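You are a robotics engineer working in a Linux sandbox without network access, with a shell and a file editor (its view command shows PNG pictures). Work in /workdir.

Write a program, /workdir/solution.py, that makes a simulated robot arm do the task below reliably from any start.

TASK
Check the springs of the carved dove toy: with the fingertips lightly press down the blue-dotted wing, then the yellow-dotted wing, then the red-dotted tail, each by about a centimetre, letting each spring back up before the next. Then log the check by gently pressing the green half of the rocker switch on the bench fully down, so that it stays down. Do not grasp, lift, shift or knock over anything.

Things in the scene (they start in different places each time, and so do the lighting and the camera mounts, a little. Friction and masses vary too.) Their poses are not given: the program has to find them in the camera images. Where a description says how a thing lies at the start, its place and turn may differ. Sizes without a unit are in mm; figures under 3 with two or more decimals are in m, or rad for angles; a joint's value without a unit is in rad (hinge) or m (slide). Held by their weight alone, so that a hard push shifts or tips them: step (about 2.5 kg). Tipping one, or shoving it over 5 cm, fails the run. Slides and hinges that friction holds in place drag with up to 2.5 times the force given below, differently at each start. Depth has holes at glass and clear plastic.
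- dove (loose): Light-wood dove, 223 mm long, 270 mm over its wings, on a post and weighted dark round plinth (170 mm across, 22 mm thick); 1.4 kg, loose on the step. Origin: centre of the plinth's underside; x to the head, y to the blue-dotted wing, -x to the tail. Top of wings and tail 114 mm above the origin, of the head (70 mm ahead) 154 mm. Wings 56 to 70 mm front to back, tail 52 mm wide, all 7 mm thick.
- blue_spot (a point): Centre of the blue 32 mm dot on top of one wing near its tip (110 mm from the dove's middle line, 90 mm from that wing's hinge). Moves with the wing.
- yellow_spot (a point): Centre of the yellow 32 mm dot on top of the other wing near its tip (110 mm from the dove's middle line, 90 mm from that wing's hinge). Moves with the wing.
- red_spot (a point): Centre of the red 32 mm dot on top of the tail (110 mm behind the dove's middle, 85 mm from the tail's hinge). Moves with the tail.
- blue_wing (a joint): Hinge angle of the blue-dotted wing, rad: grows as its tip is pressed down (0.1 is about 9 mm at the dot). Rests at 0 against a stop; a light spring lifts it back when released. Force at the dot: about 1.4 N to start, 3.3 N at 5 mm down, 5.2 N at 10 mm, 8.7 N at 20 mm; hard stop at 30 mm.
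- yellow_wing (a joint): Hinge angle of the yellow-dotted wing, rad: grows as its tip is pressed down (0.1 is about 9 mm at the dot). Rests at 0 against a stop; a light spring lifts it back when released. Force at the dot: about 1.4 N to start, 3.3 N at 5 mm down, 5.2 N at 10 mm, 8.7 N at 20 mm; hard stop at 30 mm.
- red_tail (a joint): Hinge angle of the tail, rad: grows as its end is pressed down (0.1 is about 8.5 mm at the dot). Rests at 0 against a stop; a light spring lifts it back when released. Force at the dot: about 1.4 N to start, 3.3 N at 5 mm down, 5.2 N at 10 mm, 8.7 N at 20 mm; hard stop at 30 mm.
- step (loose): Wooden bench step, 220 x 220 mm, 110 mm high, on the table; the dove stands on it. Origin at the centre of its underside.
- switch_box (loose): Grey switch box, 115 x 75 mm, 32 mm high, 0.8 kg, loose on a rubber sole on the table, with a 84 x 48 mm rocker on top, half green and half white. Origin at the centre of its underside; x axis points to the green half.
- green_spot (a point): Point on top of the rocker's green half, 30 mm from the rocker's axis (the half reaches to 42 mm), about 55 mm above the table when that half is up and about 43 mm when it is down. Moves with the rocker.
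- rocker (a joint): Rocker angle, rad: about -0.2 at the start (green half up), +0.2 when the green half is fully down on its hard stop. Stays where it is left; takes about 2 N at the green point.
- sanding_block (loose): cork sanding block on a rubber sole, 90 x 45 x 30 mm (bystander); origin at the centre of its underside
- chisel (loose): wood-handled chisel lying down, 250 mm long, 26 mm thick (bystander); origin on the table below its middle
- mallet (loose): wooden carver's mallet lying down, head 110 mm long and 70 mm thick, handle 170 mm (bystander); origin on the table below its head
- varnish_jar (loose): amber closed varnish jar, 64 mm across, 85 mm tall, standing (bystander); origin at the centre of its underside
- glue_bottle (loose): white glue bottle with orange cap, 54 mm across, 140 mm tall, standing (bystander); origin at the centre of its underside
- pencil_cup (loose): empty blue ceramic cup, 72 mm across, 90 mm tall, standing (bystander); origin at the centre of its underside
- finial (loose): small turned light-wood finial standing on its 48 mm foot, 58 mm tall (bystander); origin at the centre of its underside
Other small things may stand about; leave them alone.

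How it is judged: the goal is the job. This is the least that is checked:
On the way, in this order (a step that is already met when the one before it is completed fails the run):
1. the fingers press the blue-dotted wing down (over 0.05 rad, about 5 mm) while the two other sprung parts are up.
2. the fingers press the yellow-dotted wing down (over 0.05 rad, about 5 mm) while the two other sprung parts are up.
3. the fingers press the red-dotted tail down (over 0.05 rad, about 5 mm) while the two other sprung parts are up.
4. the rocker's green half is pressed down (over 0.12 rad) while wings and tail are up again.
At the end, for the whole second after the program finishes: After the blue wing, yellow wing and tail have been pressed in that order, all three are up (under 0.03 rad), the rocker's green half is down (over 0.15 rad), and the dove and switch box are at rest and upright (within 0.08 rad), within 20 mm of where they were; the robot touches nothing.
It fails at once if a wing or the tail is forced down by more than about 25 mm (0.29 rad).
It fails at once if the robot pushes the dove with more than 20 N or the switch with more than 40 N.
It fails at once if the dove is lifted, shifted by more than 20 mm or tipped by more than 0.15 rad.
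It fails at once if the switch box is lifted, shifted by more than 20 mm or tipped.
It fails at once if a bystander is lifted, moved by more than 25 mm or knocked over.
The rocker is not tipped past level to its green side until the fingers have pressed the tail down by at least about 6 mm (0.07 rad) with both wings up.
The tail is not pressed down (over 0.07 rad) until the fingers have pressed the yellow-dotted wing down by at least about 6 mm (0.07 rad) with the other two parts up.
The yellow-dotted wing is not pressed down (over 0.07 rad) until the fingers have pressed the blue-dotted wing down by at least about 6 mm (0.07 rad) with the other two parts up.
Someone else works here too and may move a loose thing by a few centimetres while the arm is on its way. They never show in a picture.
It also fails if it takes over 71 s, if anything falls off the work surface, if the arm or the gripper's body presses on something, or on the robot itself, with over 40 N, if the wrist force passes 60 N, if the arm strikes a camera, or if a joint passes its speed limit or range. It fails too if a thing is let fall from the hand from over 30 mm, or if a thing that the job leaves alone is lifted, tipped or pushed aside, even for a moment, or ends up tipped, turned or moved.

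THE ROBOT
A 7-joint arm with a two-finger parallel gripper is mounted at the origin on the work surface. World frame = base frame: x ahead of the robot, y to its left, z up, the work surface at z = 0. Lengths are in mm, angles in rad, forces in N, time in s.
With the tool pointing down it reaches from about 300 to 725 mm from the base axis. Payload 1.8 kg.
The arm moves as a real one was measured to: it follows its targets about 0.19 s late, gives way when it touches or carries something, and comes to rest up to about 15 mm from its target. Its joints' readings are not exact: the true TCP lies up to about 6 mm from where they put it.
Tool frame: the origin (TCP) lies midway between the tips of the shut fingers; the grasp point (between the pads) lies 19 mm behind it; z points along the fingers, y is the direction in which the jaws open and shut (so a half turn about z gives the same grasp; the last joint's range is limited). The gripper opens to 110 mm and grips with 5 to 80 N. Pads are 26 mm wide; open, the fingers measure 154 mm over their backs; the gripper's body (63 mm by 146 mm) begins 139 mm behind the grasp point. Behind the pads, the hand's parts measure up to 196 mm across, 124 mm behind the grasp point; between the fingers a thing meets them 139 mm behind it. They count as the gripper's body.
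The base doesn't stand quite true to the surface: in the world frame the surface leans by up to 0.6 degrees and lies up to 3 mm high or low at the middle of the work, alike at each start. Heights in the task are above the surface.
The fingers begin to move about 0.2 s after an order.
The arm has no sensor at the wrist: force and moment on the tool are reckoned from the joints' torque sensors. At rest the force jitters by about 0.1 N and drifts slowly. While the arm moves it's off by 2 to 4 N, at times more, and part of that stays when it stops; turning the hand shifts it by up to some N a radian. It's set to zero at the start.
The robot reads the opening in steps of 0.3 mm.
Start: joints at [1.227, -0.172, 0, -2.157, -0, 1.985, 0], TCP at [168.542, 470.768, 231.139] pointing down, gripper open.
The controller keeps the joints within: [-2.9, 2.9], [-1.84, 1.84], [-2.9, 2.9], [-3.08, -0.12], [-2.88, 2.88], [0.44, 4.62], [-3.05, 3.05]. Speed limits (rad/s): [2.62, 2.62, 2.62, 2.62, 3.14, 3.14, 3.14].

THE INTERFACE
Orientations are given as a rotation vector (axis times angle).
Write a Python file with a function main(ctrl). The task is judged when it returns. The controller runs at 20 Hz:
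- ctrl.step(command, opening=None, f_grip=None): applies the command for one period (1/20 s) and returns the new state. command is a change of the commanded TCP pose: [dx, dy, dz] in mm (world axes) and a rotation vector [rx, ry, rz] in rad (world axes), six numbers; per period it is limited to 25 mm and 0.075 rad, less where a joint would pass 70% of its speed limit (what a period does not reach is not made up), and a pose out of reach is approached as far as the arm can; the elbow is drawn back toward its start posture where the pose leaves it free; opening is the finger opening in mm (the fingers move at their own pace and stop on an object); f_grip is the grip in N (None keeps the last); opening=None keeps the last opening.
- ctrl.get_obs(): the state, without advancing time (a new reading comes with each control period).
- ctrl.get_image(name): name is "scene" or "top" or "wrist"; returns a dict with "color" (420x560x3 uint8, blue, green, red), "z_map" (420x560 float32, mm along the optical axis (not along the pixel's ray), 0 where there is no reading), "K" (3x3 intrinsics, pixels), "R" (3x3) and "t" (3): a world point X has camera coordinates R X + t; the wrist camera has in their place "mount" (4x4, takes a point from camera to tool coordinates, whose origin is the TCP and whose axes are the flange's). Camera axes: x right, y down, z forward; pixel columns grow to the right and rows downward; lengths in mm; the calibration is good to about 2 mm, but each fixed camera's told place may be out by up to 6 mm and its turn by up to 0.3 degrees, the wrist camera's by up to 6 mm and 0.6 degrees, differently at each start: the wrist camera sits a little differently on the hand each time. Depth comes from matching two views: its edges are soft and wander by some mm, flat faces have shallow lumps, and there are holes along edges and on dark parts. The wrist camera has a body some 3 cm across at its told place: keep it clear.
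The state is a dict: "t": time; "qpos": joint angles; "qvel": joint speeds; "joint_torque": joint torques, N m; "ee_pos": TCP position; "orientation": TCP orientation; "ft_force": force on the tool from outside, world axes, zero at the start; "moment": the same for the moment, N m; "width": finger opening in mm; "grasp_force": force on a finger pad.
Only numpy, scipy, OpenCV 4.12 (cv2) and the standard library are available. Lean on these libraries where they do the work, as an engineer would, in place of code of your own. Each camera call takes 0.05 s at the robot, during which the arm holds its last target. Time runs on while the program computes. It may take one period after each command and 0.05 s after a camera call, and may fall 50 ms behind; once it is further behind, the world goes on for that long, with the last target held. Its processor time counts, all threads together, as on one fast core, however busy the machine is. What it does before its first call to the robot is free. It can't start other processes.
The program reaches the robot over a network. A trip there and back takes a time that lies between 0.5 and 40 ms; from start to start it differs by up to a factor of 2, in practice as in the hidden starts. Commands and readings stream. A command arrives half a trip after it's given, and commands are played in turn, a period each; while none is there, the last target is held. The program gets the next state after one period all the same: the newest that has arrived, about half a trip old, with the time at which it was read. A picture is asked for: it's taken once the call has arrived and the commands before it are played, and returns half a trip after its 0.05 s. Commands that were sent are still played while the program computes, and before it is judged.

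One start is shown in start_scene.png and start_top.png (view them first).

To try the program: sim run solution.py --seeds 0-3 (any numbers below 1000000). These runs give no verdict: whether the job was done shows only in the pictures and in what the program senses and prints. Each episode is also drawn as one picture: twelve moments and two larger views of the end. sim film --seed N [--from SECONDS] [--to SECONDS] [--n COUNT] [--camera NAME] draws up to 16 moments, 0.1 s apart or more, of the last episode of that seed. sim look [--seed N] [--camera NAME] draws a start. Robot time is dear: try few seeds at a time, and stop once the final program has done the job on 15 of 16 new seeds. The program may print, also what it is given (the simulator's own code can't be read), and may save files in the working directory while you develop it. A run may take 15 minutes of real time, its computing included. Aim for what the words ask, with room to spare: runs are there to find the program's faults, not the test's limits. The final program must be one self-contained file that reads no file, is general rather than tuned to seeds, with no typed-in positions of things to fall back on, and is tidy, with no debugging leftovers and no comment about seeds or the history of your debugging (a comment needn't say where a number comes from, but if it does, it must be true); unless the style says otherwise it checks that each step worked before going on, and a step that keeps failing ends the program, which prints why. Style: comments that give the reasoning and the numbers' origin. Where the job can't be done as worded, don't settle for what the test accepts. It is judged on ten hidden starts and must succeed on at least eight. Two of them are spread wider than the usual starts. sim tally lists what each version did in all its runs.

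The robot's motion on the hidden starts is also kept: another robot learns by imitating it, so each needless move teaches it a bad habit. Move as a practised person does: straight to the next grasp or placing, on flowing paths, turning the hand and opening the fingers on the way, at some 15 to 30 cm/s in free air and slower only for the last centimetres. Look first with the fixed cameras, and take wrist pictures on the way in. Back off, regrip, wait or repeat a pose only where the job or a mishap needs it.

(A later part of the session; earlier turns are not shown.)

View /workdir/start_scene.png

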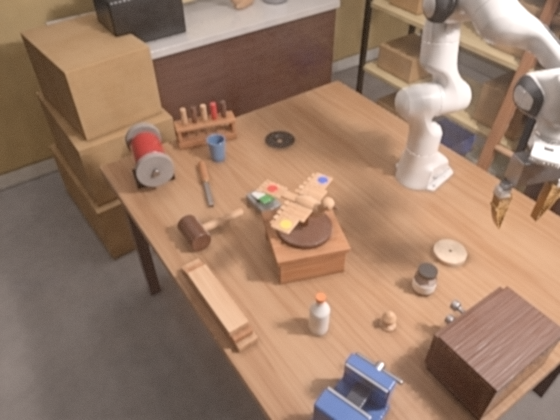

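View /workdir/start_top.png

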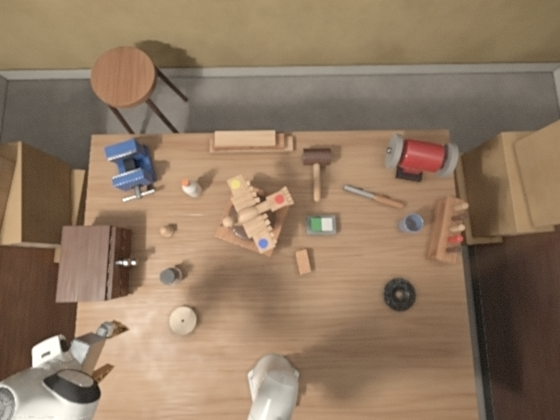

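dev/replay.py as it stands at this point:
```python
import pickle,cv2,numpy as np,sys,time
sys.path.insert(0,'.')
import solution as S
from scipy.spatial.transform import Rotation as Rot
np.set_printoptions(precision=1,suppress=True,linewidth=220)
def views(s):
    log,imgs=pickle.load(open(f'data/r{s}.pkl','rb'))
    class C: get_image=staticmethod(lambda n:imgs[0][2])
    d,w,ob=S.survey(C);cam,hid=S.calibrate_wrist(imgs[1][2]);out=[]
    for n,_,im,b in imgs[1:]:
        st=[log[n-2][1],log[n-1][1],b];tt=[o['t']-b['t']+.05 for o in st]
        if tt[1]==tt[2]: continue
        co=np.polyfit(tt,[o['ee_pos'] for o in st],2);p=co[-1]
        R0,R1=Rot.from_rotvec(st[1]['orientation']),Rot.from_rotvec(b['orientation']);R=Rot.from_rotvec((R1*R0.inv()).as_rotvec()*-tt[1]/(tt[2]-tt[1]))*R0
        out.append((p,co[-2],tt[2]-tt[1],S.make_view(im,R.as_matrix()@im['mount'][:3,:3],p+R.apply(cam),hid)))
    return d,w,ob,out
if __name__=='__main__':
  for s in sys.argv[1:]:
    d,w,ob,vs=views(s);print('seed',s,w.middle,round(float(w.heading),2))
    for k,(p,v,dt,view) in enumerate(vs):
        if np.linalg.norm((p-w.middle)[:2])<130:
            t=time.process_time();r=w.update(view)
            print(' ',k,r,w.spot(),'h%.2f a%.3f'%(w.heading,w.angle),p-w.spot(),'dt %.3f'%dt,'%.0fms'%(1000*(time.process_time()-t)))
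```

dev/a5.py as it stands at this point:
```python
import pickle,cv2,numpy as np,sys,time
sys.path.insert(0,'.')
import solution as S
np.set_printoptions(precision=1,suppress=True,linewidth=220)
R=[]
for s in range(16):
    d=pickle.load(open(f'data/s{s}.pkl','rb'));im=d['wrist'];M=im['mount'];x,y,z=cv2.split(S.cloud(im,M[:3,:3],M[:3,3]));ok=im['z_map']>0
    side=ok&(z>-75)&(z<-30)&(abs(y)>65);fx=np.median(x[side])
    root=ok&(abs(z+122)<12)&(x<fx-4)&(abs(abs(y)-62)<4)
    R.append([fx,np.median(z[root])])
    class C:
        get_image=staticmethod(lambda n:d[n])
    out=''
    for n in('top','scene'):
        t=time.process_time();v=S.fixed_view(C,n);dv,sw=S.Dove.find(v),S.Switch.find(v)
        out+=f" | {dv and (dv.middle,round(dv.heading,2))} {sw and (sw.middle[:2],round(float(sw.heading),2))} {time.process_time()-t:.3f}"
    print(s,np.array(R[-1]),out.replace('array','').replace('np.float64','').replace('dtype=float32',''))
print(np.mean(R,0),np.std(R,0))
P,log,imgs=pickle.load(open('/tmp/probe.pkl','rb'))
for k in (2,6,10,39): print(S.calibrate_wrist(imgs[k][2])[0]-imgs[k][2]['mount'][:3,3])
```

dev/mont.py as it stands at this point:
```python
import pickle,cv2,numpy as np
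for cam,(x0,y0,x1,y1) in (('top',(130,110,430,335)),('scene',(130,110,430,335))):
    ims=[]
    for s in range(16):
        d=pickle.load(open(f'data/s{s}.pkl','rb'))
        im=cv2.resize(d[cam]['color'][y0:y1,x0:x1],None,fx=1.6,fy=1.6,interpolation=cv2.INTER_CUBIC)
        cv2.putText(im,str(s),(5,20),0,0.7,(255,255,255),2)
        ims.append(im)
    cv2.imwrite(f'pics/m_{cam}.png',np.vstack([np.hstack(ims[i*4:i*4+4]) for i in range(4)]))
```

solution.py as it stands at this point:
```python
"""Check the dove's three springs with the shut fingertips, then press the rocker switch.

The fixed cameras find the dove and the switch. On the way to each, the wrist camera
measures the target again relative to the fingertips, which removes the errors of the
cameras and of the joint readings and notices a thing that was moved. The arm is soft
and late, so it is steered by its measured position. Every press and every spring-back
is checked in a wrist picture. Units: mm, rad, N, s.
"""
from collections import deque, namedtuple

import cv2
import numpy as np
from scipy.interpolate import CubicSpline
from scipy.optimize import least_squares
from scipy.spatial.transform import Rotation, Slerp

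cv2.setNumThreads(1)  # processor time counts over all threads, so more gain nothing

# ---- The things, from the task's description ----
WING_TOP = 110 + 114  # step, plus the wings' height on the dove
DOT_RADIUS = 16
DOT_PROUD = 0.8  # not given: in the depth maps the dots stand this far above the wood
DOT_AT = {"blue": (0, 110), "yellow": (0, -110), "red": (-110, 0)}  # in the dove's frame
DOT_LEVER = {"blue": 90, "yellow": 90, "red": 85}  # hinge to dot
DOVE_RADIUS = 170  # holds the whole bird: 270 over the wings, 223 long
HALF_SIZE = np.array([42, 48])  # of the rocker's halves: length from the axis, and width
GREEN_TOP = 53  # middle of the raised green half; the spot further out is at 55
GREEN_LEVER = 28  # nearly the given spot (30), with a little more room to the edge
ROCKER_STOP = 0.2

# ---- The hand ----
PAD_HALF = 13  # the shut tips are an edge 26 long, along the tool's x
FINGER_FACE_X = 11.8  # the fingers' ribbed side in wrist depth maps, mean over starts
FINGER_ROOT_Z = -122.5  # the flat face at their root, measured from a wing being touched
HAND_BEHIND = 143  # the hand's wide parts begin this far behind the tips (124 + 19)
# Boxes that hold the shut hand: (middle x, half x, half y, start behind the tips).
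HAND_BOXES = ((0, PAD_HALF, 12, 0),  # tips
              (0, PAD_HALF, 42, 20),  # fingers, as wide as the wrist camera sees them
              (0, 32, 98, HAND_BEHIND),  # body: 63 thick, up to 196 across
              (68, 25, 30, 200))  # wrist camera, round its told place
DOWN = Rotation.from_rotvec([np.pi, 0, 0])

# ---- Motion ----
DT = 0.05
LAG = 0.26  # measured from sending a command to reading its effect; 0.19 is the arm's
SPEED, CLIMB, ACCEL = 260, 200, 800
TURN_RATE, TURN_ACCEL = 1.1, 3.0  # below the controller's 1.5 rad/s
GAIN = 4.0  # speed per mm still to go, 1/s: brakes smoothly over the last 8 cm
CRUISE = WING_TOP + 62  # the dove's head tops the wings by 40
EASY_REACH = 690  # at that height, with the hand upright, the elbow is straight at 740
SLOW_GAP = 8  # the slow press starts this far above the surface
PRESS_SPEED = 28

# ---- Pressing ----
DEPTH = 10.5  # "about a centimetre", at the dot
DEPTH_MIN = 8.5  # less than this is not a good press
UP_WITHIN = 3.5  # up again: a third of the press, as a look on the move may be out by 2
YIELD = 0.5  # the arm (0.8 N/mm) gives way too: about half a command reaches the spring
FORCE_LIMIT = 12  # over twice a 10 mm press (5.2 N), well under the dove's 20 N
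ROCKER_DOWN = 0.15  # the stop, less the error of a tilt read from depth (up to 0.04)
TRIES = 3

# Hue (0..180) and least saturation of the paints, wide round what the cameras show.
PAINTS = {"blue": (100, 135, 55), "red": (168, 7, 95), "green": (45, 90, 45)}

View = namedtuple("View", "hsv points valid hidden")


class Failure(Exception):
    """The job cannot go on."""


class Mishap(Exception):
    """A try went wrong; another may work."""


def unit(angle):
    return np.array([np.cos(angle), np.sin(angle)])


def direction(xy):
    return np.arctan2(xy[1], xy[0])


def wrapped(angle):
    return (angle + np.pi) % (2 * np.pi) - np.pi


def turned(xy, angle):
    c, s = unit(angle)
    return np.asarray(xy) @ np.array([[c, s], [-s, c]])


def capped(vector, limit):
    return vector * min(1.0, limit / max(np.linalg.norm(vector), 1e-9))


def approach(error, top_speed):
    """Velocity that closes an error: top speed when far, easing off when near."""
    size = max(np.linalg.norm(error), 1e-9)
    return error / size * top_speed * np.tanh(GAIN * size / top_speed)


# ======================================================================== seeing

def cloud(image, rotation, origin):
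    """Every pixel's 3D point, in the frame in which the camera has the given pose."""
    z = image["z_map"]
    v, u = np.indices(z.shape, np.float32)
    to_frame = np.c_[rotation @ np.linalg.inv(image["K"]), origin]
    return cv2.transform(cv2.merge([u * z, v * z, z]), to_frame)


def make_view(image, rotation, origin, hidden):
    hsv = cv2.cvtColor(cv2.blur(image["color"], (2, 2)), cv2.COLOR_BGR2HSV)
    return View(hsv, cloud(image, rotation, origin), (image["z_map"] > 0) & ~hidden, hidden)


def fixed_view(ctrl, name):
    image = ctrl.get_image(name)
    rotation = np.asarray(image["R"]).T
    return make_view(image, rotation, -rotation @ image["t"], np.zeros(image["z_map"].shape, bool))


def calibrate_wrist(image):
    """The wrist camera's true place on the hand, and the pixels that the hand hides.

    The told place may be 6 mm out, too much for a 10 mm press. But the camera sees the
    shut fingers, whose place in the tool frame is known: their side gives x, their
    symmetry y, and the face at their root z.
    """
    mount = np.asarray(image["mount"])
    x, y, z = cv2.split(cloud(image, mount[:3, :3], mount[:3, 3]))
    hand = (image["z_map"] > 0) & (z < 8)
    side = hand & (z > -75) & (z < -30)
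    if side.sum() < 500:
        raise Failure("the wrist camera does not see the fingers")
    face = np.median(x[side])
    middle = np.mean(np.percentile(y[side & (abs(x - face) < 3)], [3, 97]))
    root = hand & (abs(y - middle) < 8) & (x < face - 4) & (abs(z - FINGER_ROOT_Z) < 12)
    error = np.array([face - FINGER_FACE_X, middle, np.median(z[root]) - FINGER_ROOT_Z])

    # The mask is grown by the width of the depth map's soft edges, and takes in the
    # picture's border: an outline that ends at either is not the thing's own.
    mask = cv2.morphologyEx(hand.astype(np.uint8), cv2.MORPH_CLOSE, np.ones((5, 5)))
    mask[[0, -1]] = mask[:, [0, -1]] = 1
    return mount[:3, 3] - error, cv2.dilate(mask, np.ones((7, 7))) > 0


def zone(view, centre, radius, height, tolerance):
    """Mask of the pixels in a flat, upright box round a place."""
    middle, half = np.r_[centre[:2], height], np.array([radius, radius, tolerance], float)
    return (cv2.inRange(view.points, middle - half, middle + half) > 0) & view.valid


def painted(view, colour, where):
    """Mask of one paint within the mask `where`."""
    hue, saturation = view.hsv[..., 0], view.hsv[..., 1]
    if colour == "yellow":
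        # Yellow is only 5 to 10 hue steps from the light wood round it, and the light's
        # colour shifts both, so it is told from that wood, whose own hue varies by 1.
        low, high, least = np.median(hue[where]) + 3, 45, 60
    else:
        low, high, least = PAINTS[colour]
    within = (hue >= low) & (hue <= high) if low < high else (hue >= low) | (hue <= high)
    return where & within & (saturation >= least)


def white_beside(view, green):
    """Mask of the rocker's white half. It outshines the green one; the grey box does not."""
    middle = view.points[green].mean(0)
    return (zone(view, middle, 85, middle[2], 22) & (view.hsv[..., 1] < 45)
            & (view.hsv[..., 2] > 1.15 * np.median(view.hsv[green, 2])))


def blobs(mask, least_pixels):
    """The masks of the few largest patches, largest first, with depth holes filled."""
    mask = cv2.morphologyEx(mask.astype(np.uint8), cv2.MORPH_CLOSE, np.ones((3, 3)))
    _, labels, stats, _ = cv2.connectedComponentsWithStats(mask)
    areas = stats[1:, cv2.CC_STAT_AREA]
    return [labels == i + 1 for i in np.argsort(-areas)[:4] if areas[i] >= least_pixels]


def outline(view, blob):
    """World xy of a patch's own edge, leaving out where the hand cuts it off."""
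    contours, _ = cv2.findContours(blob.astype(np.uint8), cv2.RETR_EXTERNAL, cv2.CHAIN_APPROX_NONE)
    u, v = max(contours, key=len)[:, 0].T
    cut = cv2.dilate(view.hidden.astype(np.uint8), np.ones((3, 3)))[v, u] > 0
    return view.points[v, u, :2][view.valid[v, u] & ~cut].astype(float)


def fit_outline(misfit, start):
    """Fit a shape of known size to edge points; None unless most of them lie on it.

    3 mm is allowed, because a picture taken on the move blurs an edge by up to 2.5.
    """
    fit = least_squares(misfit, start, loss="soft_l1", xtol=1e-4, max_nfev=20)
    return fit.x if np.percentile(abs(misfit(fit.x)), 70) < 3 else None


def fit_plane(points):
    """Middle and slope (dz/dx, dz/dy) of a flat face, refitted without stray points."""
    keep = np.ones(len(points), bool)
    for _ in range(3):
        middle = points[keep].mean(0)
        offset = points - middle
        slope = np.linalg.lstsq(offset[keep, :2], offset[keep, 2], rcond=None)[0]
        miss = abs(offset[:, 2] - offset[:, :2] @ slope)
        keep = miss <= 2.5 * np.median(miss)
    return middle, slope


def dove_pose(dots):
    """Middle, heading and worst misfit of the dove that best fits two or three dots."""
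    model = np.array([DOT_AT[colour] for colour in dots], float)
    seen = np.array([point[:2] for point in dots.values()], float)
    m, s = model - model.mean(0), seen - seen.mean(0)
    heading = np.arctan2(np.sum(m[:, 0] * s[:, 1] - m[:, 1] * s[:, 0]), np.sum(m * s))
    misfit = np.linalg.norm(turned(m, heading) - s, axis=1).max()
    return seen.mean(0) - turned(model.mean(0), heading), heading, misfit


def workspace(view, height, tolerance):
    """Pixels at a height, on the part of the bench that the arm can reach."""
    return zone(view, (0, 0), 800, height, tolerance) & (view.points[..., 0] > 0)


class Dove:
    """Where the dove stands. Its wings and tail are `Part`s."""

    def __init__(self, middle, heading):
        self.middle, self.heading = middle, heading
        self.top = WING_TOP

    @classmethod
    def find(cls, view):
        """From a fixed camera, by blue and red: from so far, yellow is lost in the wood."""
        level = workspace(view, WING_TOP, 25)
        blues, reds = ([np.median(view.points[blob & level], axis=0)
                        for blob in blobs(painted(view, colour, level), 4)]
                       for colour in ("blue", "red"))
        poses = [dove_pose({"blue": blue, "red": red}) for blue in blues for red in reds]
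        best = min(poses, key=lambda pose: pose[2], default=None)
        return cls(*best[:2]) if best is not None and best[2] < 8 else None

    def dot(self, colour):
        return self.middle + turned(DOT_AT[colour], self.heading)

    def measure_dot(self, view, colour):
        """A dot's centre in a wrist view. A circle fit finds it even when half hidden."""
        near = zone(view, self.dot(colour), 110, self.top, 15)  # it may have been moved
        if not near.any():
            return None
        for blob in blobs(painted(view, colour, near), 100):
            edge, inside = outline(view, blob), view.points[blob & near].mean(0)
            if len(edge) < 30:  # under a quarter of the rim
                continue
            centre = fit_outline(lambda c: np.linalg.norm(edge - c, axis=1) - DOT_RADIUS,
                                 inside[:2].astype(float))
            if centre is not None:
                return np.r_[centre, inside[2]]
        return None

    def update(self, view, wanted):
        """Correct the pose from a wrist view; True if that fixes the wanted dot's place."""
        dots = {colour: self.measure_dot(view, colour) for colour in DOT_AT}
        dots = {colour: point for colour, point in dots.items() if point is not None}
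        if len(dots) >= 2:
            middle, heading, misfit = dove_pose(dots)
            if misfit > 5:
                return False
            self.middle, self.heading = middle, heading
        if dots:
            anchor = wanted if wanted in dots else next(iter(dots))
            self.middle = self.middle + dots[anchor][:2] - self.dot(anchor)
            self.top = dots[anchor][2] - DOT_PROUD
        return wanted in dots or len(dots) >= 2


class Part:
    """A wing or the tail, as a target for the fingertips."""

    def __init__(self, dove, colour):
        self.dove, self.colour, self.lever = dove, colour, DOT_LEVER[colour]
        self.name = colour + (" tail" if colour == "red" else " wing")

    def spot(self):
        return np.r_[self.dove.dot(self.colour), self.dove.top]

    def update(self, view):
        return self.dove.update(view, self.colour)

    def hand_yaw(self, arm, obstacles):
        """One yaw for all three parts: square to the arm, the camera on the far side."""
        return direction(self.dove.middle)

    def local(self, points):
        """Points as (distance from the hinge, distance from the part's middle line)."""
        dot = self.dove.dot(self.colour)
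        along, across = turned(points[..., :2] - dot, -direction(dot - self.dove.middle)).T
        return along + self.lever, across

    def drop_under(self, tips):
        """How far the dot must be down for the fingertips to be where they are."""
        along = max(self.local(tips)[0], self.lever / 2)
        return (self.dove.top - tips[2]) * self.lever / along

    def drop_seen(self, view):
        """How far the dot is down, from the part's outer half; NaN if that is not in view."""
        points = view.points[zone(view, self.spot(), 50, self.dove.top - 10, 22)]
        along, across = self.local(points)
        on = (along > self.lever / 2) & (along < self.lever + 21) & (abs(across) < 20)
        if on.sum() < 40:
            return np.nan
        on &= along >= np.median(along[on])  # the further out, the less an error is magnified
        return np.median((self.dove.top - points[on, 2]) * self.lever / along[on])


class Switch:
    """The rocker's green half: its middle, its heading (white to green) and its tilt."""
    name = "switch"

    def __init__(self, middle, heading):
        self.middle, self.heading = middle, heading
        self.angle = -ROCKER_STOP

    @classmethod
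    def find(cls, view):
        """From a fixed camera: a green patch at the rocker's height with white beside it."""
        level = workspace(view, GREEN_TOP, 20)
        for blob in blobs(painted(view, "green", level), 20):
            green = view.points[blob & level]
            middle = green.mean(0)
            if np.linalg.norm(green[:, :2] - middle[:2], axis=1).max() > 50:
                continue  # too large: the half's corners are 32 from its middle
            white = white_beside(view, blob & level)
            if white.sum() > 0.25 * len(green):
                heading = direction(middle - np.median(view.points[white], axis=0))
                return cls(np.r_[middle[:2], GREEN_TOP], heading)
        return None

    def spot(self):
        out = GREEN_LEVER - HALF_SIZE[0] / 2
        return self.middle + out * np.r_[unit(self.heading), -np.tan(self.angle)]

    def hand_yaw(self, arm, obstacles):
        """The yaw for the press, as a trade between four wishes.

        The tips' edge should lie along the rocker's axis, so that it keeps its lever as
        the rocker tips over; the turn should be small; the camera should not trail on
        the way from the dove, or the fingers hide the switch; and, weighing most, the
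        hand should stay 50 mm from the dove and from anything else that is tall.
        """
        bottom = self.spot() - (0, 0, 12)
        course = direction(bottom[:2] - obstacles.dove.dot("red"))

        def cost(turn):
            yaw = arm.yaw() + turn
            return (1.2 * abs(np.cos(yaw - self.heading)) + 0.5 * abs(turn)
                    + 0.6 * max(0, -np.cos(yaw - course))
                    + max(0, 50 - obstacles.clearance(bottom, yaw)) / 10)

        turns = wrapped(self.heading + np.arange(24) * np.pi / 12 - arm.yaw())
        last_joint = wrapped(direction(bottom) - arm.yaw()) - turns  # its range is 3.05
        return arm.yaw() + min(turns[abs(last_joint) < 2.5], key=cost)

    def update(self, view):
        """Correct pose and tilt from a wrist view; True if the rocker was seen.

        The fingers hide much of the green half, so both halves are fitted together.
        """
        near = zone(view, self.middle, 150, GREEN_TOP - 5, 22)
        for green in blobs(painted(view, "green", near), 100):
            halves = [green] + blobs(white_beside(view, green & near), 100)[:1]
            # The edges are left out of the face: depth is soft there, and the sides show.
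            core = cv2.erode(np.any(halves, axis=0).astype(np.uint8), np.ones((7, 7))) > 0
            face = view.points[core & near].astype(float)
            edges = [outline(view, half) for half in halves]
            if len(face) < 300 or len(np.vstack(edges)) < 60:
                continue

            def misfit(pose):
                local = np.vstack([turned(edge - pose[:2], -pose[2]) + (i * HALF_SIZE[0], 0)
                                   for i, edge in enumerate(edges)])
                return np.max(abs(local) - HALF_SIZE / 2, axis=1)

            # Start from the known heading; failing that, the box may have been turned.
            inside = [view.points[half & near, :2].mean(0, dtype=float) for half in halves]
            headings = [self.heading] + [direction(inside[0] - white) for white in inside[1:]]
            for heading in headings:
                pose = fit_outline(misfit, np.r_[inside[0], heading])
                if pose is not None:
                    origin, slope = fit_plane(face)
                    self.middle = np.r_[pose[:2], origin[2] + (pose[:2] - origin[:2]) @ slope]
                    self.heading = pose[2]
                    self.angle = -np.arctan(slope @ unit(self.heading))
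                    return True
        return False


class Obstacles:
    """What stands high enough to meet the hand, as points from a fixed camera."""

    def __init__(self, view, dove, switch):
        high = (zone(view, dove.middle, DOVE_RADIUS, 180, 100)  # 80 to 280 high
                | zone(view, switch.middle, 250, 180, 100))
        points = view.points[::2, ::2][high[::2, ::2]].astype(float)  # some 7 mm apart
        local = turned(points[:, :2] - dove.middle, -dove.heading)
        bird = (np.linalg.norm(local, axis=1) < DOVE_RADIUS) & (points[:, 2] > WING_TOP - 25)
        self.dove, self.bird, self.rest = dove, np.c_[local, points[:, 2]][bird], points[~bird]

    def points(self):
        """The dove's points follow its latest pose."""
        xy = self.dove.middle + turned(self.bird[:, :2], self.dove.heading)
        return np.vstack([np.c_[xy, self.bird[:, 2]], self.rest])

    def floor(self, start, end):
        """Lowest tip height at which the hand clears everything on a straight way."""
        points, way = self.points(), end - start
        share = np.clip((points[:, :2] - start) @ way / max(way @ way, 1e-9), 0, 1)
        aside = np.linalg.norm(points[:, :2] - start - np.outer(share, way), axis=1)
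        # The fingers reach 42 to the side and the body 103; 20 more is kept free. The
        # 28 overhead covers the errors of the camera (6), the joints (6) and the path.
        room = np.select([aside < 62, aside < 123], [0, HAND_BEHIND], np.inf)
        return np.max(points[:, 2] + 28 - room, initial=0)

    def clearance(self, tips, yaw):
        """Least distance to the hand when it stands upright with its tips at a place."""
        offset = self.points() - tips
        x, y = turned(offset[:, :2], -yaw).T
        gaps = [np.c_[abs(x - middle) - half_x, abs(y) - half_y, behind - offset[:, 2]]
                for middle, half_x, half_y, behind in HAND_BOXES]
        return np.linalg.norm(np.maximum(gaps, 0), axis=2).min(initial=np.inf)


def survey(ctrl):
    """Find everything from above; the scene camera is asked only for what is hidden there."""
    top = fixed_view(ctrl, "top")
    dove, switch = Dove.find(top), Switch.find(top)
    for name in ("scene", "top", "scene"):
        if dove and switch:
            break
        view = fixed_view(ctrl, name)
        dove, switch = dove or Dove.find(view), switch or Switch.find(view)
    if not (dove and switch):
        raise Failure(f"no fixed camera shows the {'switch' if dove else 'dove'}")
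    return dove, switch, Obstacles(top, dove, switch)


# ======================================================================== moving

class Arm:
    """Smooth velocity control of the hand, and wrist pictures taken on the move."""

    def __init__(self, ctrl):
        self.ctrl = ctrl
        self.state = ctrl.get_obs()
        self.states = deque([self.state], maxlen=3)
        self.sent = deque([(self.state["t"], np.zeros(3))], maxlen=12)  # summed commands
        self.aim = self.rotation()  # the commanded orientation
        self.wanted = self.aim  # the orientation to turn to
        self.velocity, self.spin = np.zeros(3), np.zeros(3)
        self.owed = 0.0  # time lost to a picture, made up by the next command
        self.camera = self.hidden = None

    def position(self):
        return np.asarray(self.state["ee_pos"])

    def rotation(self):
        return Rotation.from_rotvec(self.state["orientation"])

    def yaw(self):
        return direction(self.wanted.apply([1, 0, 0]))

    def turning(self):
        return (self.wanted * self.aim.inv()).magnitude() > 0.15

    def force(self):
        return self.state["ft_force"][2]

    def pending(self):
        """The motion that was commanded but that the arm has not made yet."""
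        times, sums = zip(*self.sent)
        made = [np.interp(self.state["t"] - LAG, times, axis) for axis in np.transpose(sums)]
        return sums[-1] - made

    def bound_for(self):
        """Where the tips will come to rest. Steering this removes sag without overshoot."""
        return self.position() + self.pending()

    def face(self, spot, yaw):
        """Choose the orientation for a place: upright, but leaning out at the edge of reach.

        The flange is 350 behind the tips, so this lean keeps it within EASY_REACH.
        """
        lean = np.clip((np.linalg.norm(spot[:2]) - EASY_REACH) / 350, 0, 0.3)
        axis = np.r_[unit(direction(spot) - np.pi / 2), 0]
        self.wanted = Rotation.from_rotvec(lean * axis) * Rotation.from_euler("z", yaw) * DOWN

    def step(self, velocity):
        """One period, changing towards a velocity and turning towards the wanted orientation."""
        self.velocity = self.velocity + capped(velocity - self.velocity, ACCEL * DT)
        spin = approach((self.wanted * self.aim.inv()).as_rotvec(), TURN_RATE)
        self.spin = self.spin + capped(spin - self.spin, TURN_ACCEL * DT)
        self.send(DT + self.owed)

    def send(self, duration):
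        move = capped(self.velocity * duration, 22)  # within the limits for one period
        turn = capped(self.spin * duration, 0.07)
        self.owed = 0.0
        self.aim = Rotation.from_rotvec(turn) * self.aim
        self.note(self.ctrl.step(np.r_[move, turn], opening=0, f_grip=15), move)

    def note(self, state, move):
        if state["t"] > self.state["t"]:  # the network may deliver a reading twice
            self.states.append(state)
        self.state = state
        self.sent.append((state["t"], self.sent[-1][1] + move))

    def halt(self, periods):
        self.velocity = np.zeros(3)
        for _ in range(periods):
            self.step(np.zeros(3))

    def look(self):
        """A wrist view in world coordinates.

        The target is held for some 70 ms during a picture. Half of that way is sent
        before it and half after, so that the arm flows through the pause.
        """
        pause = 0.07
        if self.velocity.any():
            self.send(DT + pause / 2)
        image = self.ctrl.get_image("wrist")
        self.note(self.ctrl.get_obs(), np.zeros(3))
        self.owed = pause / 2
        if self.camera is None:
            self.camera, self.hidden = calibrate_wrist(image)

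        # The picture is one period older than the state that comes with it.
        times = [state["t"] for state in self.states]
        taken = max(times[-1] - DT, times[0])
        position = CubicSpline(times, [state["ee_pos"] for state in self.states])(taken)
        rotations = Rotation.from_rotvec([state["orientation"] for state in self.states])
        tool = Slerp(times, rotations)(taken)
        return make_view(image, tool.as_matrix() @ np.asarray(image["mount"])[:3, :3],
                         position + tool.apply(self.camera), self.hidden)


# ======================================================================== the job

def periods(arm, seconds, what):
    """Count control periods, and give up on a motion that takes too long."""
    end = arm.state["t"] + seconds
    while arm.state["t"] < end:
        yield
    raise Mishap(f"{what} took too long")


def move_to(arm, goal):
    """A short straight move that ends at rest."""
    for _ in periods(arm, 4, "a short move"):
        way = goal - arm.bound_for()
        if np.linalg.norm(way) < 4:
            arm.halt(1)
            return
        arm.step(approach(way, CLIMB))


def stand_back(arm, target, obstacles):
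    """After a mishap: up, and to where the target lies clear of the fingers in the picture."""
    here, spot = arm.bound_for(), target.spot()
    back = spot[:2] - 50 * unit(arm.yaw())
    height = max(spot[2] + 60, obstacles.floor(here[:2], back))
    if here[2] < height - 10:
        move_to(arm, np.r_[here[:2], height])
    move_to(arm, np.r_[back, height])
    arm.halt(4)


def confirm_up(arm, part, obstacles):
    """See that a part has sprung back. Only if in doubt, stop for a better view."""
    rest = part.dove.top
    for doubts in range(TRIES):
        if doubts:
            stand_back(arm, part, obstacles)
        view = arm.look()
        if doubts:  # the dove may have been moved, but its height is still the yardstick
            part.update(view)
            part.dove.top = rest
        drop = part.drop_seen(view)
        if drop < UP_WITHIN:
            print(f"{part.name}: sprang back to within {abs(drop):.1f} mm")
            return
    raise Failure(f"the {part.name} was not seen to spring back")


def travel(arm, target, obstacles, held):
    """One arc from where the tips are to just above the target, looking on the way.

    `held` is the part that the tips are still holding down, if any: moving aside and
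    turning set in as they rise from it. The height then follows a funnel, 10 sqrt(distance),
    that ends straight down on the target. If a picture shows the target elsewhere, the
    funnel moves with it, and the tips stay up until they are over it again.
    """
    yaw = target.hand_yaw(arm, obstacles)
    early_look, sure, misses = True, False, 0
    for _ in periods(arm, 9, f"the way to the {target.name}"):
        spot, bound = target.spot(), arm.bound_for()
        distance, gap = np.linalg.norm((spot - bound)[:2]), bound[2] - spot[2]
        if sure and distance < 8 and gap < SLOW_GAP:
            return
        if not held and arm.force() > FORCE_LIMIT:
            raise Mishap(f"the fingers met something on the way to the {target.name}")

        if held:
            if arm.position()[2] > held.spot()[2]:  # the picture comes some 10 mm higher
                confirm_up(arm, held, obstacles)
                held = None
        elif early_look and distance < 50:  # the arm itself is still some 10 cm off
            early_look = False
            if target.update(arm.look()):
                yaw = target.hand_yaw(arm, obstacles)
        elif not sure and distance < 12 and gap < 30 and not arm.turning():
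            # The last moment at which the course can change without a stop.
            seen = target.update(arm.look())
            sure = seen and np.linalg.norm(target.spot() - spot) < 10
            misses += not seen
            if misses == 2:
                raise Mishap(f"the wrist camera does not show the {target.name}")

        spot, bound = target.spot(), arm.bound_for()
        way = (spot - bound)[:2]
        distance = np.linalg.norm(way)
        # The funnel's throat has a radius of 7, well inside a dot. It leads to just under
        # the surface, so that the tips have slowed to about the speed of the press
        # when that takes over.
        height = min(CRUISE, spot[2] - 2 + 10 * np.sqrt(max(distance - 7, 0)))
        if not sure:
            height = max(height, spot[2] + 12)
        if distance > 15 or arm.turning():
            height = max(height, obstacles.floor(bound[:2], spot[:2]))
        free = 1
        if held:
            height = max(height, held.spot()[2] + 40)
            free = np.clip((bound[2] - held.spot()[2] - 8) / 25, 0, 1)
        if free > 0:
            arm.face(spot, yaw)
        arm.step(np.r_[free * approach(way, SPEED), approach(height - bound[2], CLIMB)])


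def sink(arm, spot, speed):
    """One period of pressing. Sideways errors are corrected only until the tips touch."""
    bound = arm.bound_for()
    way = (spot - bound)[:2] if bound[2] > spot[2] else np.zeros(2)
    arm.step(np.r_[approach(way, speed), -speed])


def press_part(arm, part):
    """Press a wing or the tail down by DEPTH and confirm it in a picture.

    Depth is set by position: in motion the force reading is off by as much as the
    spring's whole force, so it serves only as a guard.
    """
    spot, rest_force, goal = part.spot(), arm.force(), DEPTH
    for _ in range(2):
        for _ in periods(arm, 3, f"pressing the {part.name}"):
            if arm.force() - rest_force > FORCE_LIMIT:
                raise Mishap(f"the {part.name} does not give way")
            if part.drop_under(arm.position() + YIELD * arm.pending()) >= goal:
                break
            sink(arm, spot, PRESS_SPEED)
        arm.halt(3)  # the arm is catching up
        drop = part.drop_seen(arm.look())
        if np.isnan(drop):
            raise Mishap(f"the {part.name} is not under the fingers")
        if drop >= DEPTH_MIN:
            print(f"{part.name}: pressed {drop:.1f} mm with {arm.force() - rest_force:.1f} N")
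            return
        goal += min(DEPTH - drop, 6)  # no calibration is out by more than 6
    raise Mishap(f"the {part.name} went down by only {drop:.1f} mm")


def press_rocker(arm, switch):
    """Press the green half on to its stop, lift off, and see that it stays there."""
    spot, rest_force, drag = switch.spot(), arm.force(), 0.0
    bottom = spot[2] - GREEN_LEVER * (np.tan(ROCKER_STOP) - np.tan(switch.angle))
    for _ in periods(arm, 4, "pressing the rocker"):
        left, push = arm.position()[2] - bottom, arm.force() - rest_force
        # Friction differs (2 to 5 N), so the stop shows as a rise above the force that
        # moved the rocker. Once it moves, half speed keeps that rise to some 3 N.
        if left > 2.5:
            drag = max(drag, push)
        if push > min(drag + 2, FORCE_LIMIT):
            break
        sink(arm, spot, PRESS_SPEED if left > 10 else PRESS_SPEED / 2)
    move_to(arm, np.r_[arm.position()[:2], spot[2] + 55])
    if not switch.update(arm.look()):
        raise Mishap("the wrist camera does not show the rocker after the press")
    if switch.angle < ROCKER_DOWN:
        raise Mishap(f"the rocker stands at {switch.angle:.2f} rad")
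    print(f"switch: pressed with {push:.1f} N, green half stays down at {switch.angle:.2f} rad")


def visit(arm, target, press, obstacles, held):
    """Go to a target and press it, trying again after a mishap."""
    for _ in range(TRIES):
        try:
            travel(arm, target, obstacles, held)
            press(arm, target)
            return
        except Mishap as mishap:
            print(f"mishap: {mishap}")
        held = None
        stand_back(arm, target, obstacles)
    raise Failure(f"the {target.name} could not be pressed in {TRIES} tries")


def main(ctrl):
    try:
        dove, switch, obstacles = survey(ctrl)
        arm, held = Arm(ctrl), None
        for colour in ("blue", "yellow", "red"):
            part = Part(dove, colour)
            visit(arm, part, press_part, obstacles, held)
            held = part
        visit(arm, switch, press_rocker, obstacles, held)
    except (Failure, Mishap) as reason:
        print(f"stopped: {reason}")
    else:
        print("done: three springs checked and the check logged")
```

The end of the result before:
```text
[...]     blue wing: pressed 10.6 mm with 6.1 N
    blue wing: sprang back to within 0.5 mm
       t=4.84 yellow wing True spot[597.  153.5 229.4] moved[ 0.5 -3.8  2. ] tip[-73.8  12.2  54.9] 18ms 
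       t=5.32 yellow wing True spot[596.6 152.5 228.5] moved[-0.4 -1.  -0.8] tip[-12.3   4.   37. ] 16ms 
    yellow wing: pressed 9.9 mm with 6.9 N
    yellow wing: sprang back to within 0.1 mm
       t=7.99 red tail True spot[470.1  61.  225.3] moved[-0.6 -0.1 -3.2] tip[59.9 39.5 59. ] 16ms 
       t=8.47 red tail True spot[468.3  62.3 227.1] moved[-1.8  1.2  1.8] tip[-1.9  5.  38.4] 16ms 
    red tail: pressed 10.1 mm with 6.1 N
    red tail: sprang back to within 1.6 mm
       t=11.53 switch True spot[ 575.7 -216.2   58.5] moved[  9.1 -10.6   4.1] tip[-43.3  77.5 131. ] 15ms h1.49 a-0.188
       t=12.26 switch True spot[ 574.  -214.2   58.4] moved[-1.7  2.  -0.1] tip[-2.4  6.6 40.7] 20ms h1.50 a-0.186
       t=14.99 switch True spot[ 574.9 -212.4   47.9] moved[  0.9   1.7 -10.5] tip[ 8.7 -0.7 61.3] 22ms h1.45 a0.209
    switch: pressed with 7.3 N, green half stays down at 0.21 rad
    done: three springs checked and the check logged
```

```bash
cd /workdir; python3 - <<'E'
s=open('solution.py').read()
def rep(a,b):
    global s
    assert s.count(a)==1,a
    s=s.replace(a,b)
rep('''        """Correct the pose from a wrist view; True if that fixes the wanted dot's place."""''','''        """Correct the pose from a wrist view; True if the wanted dot itself was seen.

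        Other dots will do for aiming, but not for the press: the camera's and the
        table's lean put their heights up to 4 mm apart.
        """''')
rep("return wanted in dots or len(dots) >= 2","return wanted in dots")
rep("if misses == 2:","if misses == TRIES:")
rep('''    hand = (image["z_map"] > 0) & (z < 8)
''','''    # A generous wedge round the fingers, so that nothing close below counts as hand.
    hand = (image["z_map"] > 0) & (z < 8) & (abs(y) < 20 - z) & (abs(x - FINGER_FACE_X) < 35)
''')
rep('cv2.blur(image["color"], (2, 2))','cv2.GaussianBlur(image["color"], (3, 3), 0)')
rep('''    def halt(self, periods):
        self.velocity = np.zeros(3)
        for _ in range(periods):''','''    def halt(self, count):
        self.velocity = np.zeros(3)
        for _ in range(count):''')
rep("as a look on the move may be out by 2","as a look on the move may be 3 out")
open('solution.py','w').write(s)
E
cat > dev/stress.py <<'E'
import sys;sys.path[:0]=['.','dev']
import replay;from replay import *
mv=S.make_view
for gain in ((1,1,1),(.6,.6,.6),(1.25,1.25,1.25),(.85,1,1.1),(1.15,1,.9),(1,1.06,1)):
    S.make_view=lambda im,*a:mv({**im,'color':np.clip(im['color']*np.array(gain),0,255).astype(np.uint8)},*a)
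    bad=[];n=0
    for s in range(16):
        d=pickle.load(open(f'data/s{s}.pkl','rb'))
        class C: get_image=staticmethod(lambda n:d[n])
        for cam in('top','scene'):
            v=S.fixed_view(C,cam);a,b=S.Dove.find(v),S.Switch.find(v)
            if not a: bad.append(f'{s}{cam[0]}D')
            if not b: bad.append(f'{s}{cam[0]}S')
    miss=[];edges=[]
    for s in (0,1,2,3,5,6,7,8,10,12,13,14):
        try: d,w,ob,vs=views(s)
        except S.Failure: miss.append(f'{s}survey');continue
        for k,(p,v,dt,view) in enumerate(vs):
            if k<12 and k%4<2:
                c=('blue','yellow','red')[k//4];r=d.update(view,c)
                if k%4==1:
                    if not r: miss.append(f'{s}{c}')
                    else: edges.append(len(S.outline(view,S.blobs(S.painted(view,c,S.zone(view,d.dot(c),110,d.top,15)),100)[0])))
            if k>=12 and not w.update(view) and k>12: miss.append(f'{s}sw{k}')
    print(gain,'fixed misses',bad,'| wrist misses',miss,'min edge',sorted(edges)[:4])
E
python3 dev/stress.py
```

```text
(1, 1, 1) fixed misses ['6sS'] | wrist misses [] min edge [48, 59, 60, 60]
(0.6, 0.6, 0.6) fixed misses ['6sS'] | wrist misses [] min edge [48, 59, 59, 60]
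(1.25, 1.25, 1.25) fixed misses ['6sS', '8sS'] | wrist misses [] min edge [48, 59, 60, 64]
(0.85, 1, 1.1) fixed misses ['0tS', '0sS', '1tS', '1sS', '2tS', '2sD', '2sS', '3tD', '3tS', '3sD', '3sS', '4tD', '4tS', '4sD', '4sS', '5tD', '5tS', '5sS', '6tD', '6tS', '6sD', '6sS', '7tS', '7sD', '7sS', '8tD', '8tS', '8sD', '8sS', '9tD', '9tS', '9sD', '9sS', '10tD', '10tS', '10sD', '10sS', '11tS', '11sS', '12tS', '12sS', '13tD', '13tS', '13sD', '13sS', '14tS', '14sD', '14sS', '15tD', '15tS', '15sS'] | wrist misses ['0survey', '1survey', '2survey', '3survey', '5survey', '6survey', '7survey', '8survey', '10survey', '12survey', '13survey', '14survey'] min edge []
(1.15, 1, 0.9) fixed misses ['3sS', '4sS', '5tS', '6sS', '7tS', '8sS', '12tS', '13tD'] | wrist misses ['5survey', '7survey', '12survey', '13survey'] min edge [57, 57, 61, 64]
(1, 1.06, 1) fixed misses ['6sS'] | wrist misses [] min edge [48, 57, 58, 60]
```

```bash
cd /workdir; cat > dev/a12.py <<'E'
import sys;sys.path[:0]=['.','dev']
from replay import *
np.set_printoptions(precision=2)
for s in range(16):
    d=pickle.load(open(f'data/s{s}.pkl','rb'));o=''
    class C: get_image=staticmethod(lambda n:d[n])
    for cam in('top','scene'):
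        v=S.fixed_view(C,cam);col=d[cam]['color'];ch=lambda m:(lambda c:c[[0,2]]/c[1])(np.median(col[m],0))
        base=S.zone(v,(0,0),120,250,200);tab=S.zone(v,(500,0),300,0,12);sw=S.Switch.find(v)
        o+=f' {cam} base{ch(base)} n{base.sum()} bench{ch(tab)}'
        if sw: 
            g=S.painted(v,'green',S.zone(v,sw.middle,40,53,20));w=S.white_beside(v,g);o+=f' white{ch(w)} S{np.median(v.hsv[w,1]):.0f}'
    im=d['wrist'];M=im['mount'];x,y,z=cv2.split(S.cloud(im,M[:3,:3],M[:3,3]));m=(im['z_map']>0)&(z>-145)&(z<-130)&(abs(y)>60);c=np.median(im['color'][m],0)
    print(s,o,'wrist',c[[0,2]]/c[1])
E
python3 dev/a12.py
```

```text
0  top base[0.94 1.03] n2232 bench[0.77 1.25] white[0.95 1.01] S16 scene base[0.96 1.08] n4222 bench[0.76 1.32] white[0.94 1.04] S22 wrist [0.96 1.05]
1  top base[0.94 1.02] n2087 bench[0.78 1.23] white[0.92 0.98] S20 scene base[0.97 1.07] n4203 bench[0.76 1.33] white[0.94 1.03] S22 wrist [0.95 1.08]
2  top base[0.95 1.04] n2089 bench[0.77 1.26] white[0.95 1.01] S15 scene base[0.94 1.12] n4140 bench[0.75 1.36] white[0.94 1.05] S27 wrist [0.95 1.06]
3  top base[0.93 1.03] n2131 bench[0.79 1.23] white[0.93 1.  ] S19 scene base[0.91 1.12] n4115 bench[0.75 1.33] white[0.92 1.05] S27 wrist [0.95 1.05]
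4  top base[0.94 1.03] n2030 bench[0.79 1.23] white[0.94 1.02] S20 scene base[0.92 1.14] n4125 bench[0.76 1.34] white[0.95 1.07] S28 wrist [0.96 1.06]
5  top base[0.95 1.02] n2202 bench[0.8  1.25] white[0.95 1.  ] S13 scene base[0.97 1.07] n4278 bench[0.77 1.38] white[0.95 1.05] S25 wrist [0.95 1.05]
6  top base[0.95 1.02] n2262 bench[0.79 1.25] white[0.93 1.02] S22 scene base[0.96 1.08] n4133 bench[0.76 1.36] wrist [0.93 1.09]
7  top base[0.95 1.03] n2211 bench[0.8  1.26] white[0.96 1.  ] S12 scene base[0.95 1.11] n4536 bench[0.78 1.37] white[0.94 1.04] S26 wrist [0.95 1.06]
8  top base[0.94 1.03] n2284 bench[0.76 1.25] white[0.93 1.  ] S21 scene base[0.95 1.08] n3961 bench[0.75 1.31] white[0.93 1.03] S25 wrist [0.94 1.07]
9  top base[0.94 1.04] n1954 bench[0.78 1.25] white[0.94 1.03] S23 scene base[0.97 1.08] n4274 bench[0.77 1.33] white[0.93 1.05] S31 wrist [0.94 1.06]
10  top base[0.95 1.03] n2045 bench[0.8  1.25] white[0.96 1.02] S16 scene base[0.95 1.1 ] n4246 bench[0.78 1.32] white[0.95 1.05] S26 wrist [0.95 1.05]
11  top base[0.94 1.03] n2095 bench[0.76 1.24] white[0.92 1.  ] S21 scene base[0.97 1.09] n4231 bench[0.74 1.35] white[0.94 1.07] S29 wrist [0.96 1.05]
12  top base[0.95 1.02] n2226 bench[0.78 1.24] white[0.95 1.  ] S12 scene base[0.97 1.07] n4106 bench[0.74 1.33] white[0.95 1.04] S22 wrist [0.96 1.05]
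13  top base[0.95 1.02] n2128 bench[0.78 1.22] white[0.96 1.01] S14 scene base[0.96 1.05] n4143 bench[0.75 1.29] white[0.95 1.03] S22 wrist [0.95 1.06]
14  top base[0.95 1.03] n2225 bench[0.77 1.29] white[0.95 1.01] S14 scene base[0.95 1.09] n4134 bench[0.74 1.37] white[0.93 1.05] S30 wrist [0.94 1.06]
15  top base[0.94 1.04] n2111 bench[0.77 1.23] white[0.96 1.03] S18 scene base[0.98 1.07] n4414 bench[0.76 1.33] white[0.97 1.05] S20 wrist [0.95 1.06]
```

```bash
cd /workdir; sed -i 's/(view.hsv\[..., 1\] < 45)/(view.hsv[..., 1] < 55)/; s/"blue": (100, 135, 55), "red": (168, 7, 95), "green": (45, 90, 45)/"blue": (100, 140, 40), "red": (168, 7, 95), "green": (42, 90, 45)/' solution.py
sed -i 's/(.85,1,1.1),(1.15,1,.9),(1,1.06,1)/(.94,1,1.05),(1.06,1,.95),(1,1.05,1),(1,.95,1)/' dev/stress.py; python3 dev/stress.py; python3 dev/a5.py 2>/dev/null | head -16 | cut -c1-150
```

```text
(1, 1, 1) fixed misses ['6sS'] | wrist misses [] min edge [50, 59, 60, 60]
(0.6, 0.6, 0.6) fixed misses ['6sS'] | wrist misses [] min edge [50, 59, 59, 60]
(1.25, 1.25, 1.25) fixed misses ['6sS', '8sS'] | wrist misses [] min edge [51, 59, 60, 64]
(0.94, 1, 1.05) fixed misses ['6sS'] | wrist misses [] min edge [48, 58, 58, 58]
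(1.06, 1, 0.95) fixed misses ['3sS', '6sS', '8sS'] | wrist misses [] min edge [52, 60, 61, 63]
(1, 1.05, 1) fixed misses ['3sS', '6sS'] | wrist misses [] min edge [48, 57, 58, 62]
(1, 0.95, 1) fixed misses ['6sS'] | wrist misses [] min edge [51, 62, 63, 65]
0 [   9.5 -125.1]  | (([511.8, 114.8]), (-1.84)) (([ 632.3, -262.5], ), 0.68) 0.020 | (([500.4, 115.3]), (-1.83)) (([ 619.7, -260.5], ), 0.7) 0.014
1 [  10.3 -123.8]  | (([477.7, 238.6]), (-0.56)) (([ 382.9, -221.1], ), 2.61) 0.013 | (([484.5, 233.6]), (-0.57)) (([ 394.1, -224. ], ), 2.55) 0.016
2 [   8.4 -122.5]  | (([577.5, 137. ]), (-2.84)) (([ 550.6, -273.3], ), 0.29) 0.016 | (([570.3, 143.1]), (-2.85)) (([ 541. , -261.4], ), 0.22) 0.015
3 [  12.9 -125.9]  | (([513.4,  55.1]), (-2.4)) (([ 560.2, -358.1], ), 2.43) 0.016 | (([517.1,  61.7]), (-2.41)) (([ 566.5, -350.5], ), 2.36) 0.015
4 [  14.4 -118.6]  | (([515.7,  70.3]), (-2.3)) (([ 489.6, -228.7], ), -2.93) 0.012 | (([515.5,  69.9]), (-2.28)) (([ 495.5, -230.6], ), -2.97) 0.015
5 [  17.3 -121.3]  | (([462.7, 243.1]), (-1.73)) (([ 536.4, -252. ], ), 1.17) 0.018 | (([465.9, 238.6]), (-1.7)) (([ 539. , -254.2], ), 1.21) 0.019
6 [  12.1 -127.5]  | (([542.2, -42.7]), (-1.15)) (([ 483.1, -244.2], ), -0.25) 0.017 | (([553.4, -42.4]), (-1.12)) None 0.014
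7 [  12.4 -125.1]  | (([584.2,  47.3]), (1.69)) (([ 513.5, -362.7], ), 0.4) 0.016 | (([580.9,  53.6]), (1.69)) (([ 506.1, -354.7], ), 0.37) 0.015
8 [  11.2 -125. ]  | (([569.3, 210.3]), (-0.89)) (([ 399.9, -324.5], ), -1.54) 0.022 | (([576.4, 212.2]), (-0.87)) (([ 409.9, -318.8], ), -1.43) 0.018
9 [  13. -125.]  | (([511. , 129.3]), (2.46)) (([ 475. , -321.5], ), 1.4) 0.019 | (([501.7, 129.7]), (2.44)) (([ 468.1, -321.4], ), 1.32) 0.018
10 [   9.5 -120.2]  | (([592.3,  44.8]), (1.87)) (([ 418.2, -297.6], ), 0.41) 0.020 | (([593.3,  50.1]), (1.88)) (([ 418.4, -290.8], ), 0.48) 0.020
11 [   8.3 -121.6]  | (([556.2,  55.2]), (-2.65)) (([ 431., -366.], ), 2.0) 0.017 | (([558.7,  49. ]), (-2.64)) (([ 438.6, -371.4], ), 1.99) 0.020
12 [  14.5 -127.3]  | (([448.8, 257.5]), (-2.26)) (([ 678.2, -136.7], ), 0.29) 0.020 | (([448.1, 251.9]), (-2.26)) (([ 676.5, -136.8], ), 0.39) 0.022
13 [  12.5 -125.3]  | (([514.9, 155.6]), (-3.0)) (([ 471.6, -201.4], ), 1.64) 0.020 | (([511.4, 158.9]), (-3.01)) (([ 468.5, -200.3], ), 1.55) 0.020
14 [  10.2 -124.4]  | (([481. , 178.8]), (1.39)) (([ 567.8, -210.4], ), 1.5) 0.021 | (([486.2, 176.7]), (1.37)) (([ 575., -207.], ), 1.45) 0.019
15 [  13.  -126.2]  | (([553.1,  88.9]), (-1.04)) (([ 572.5, -330.4], ), 1.9) 0.018 | (([551.8,  89. ]), (-1.03)) (([ 571.1, -329.8], ), 1.88) 0.018
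```

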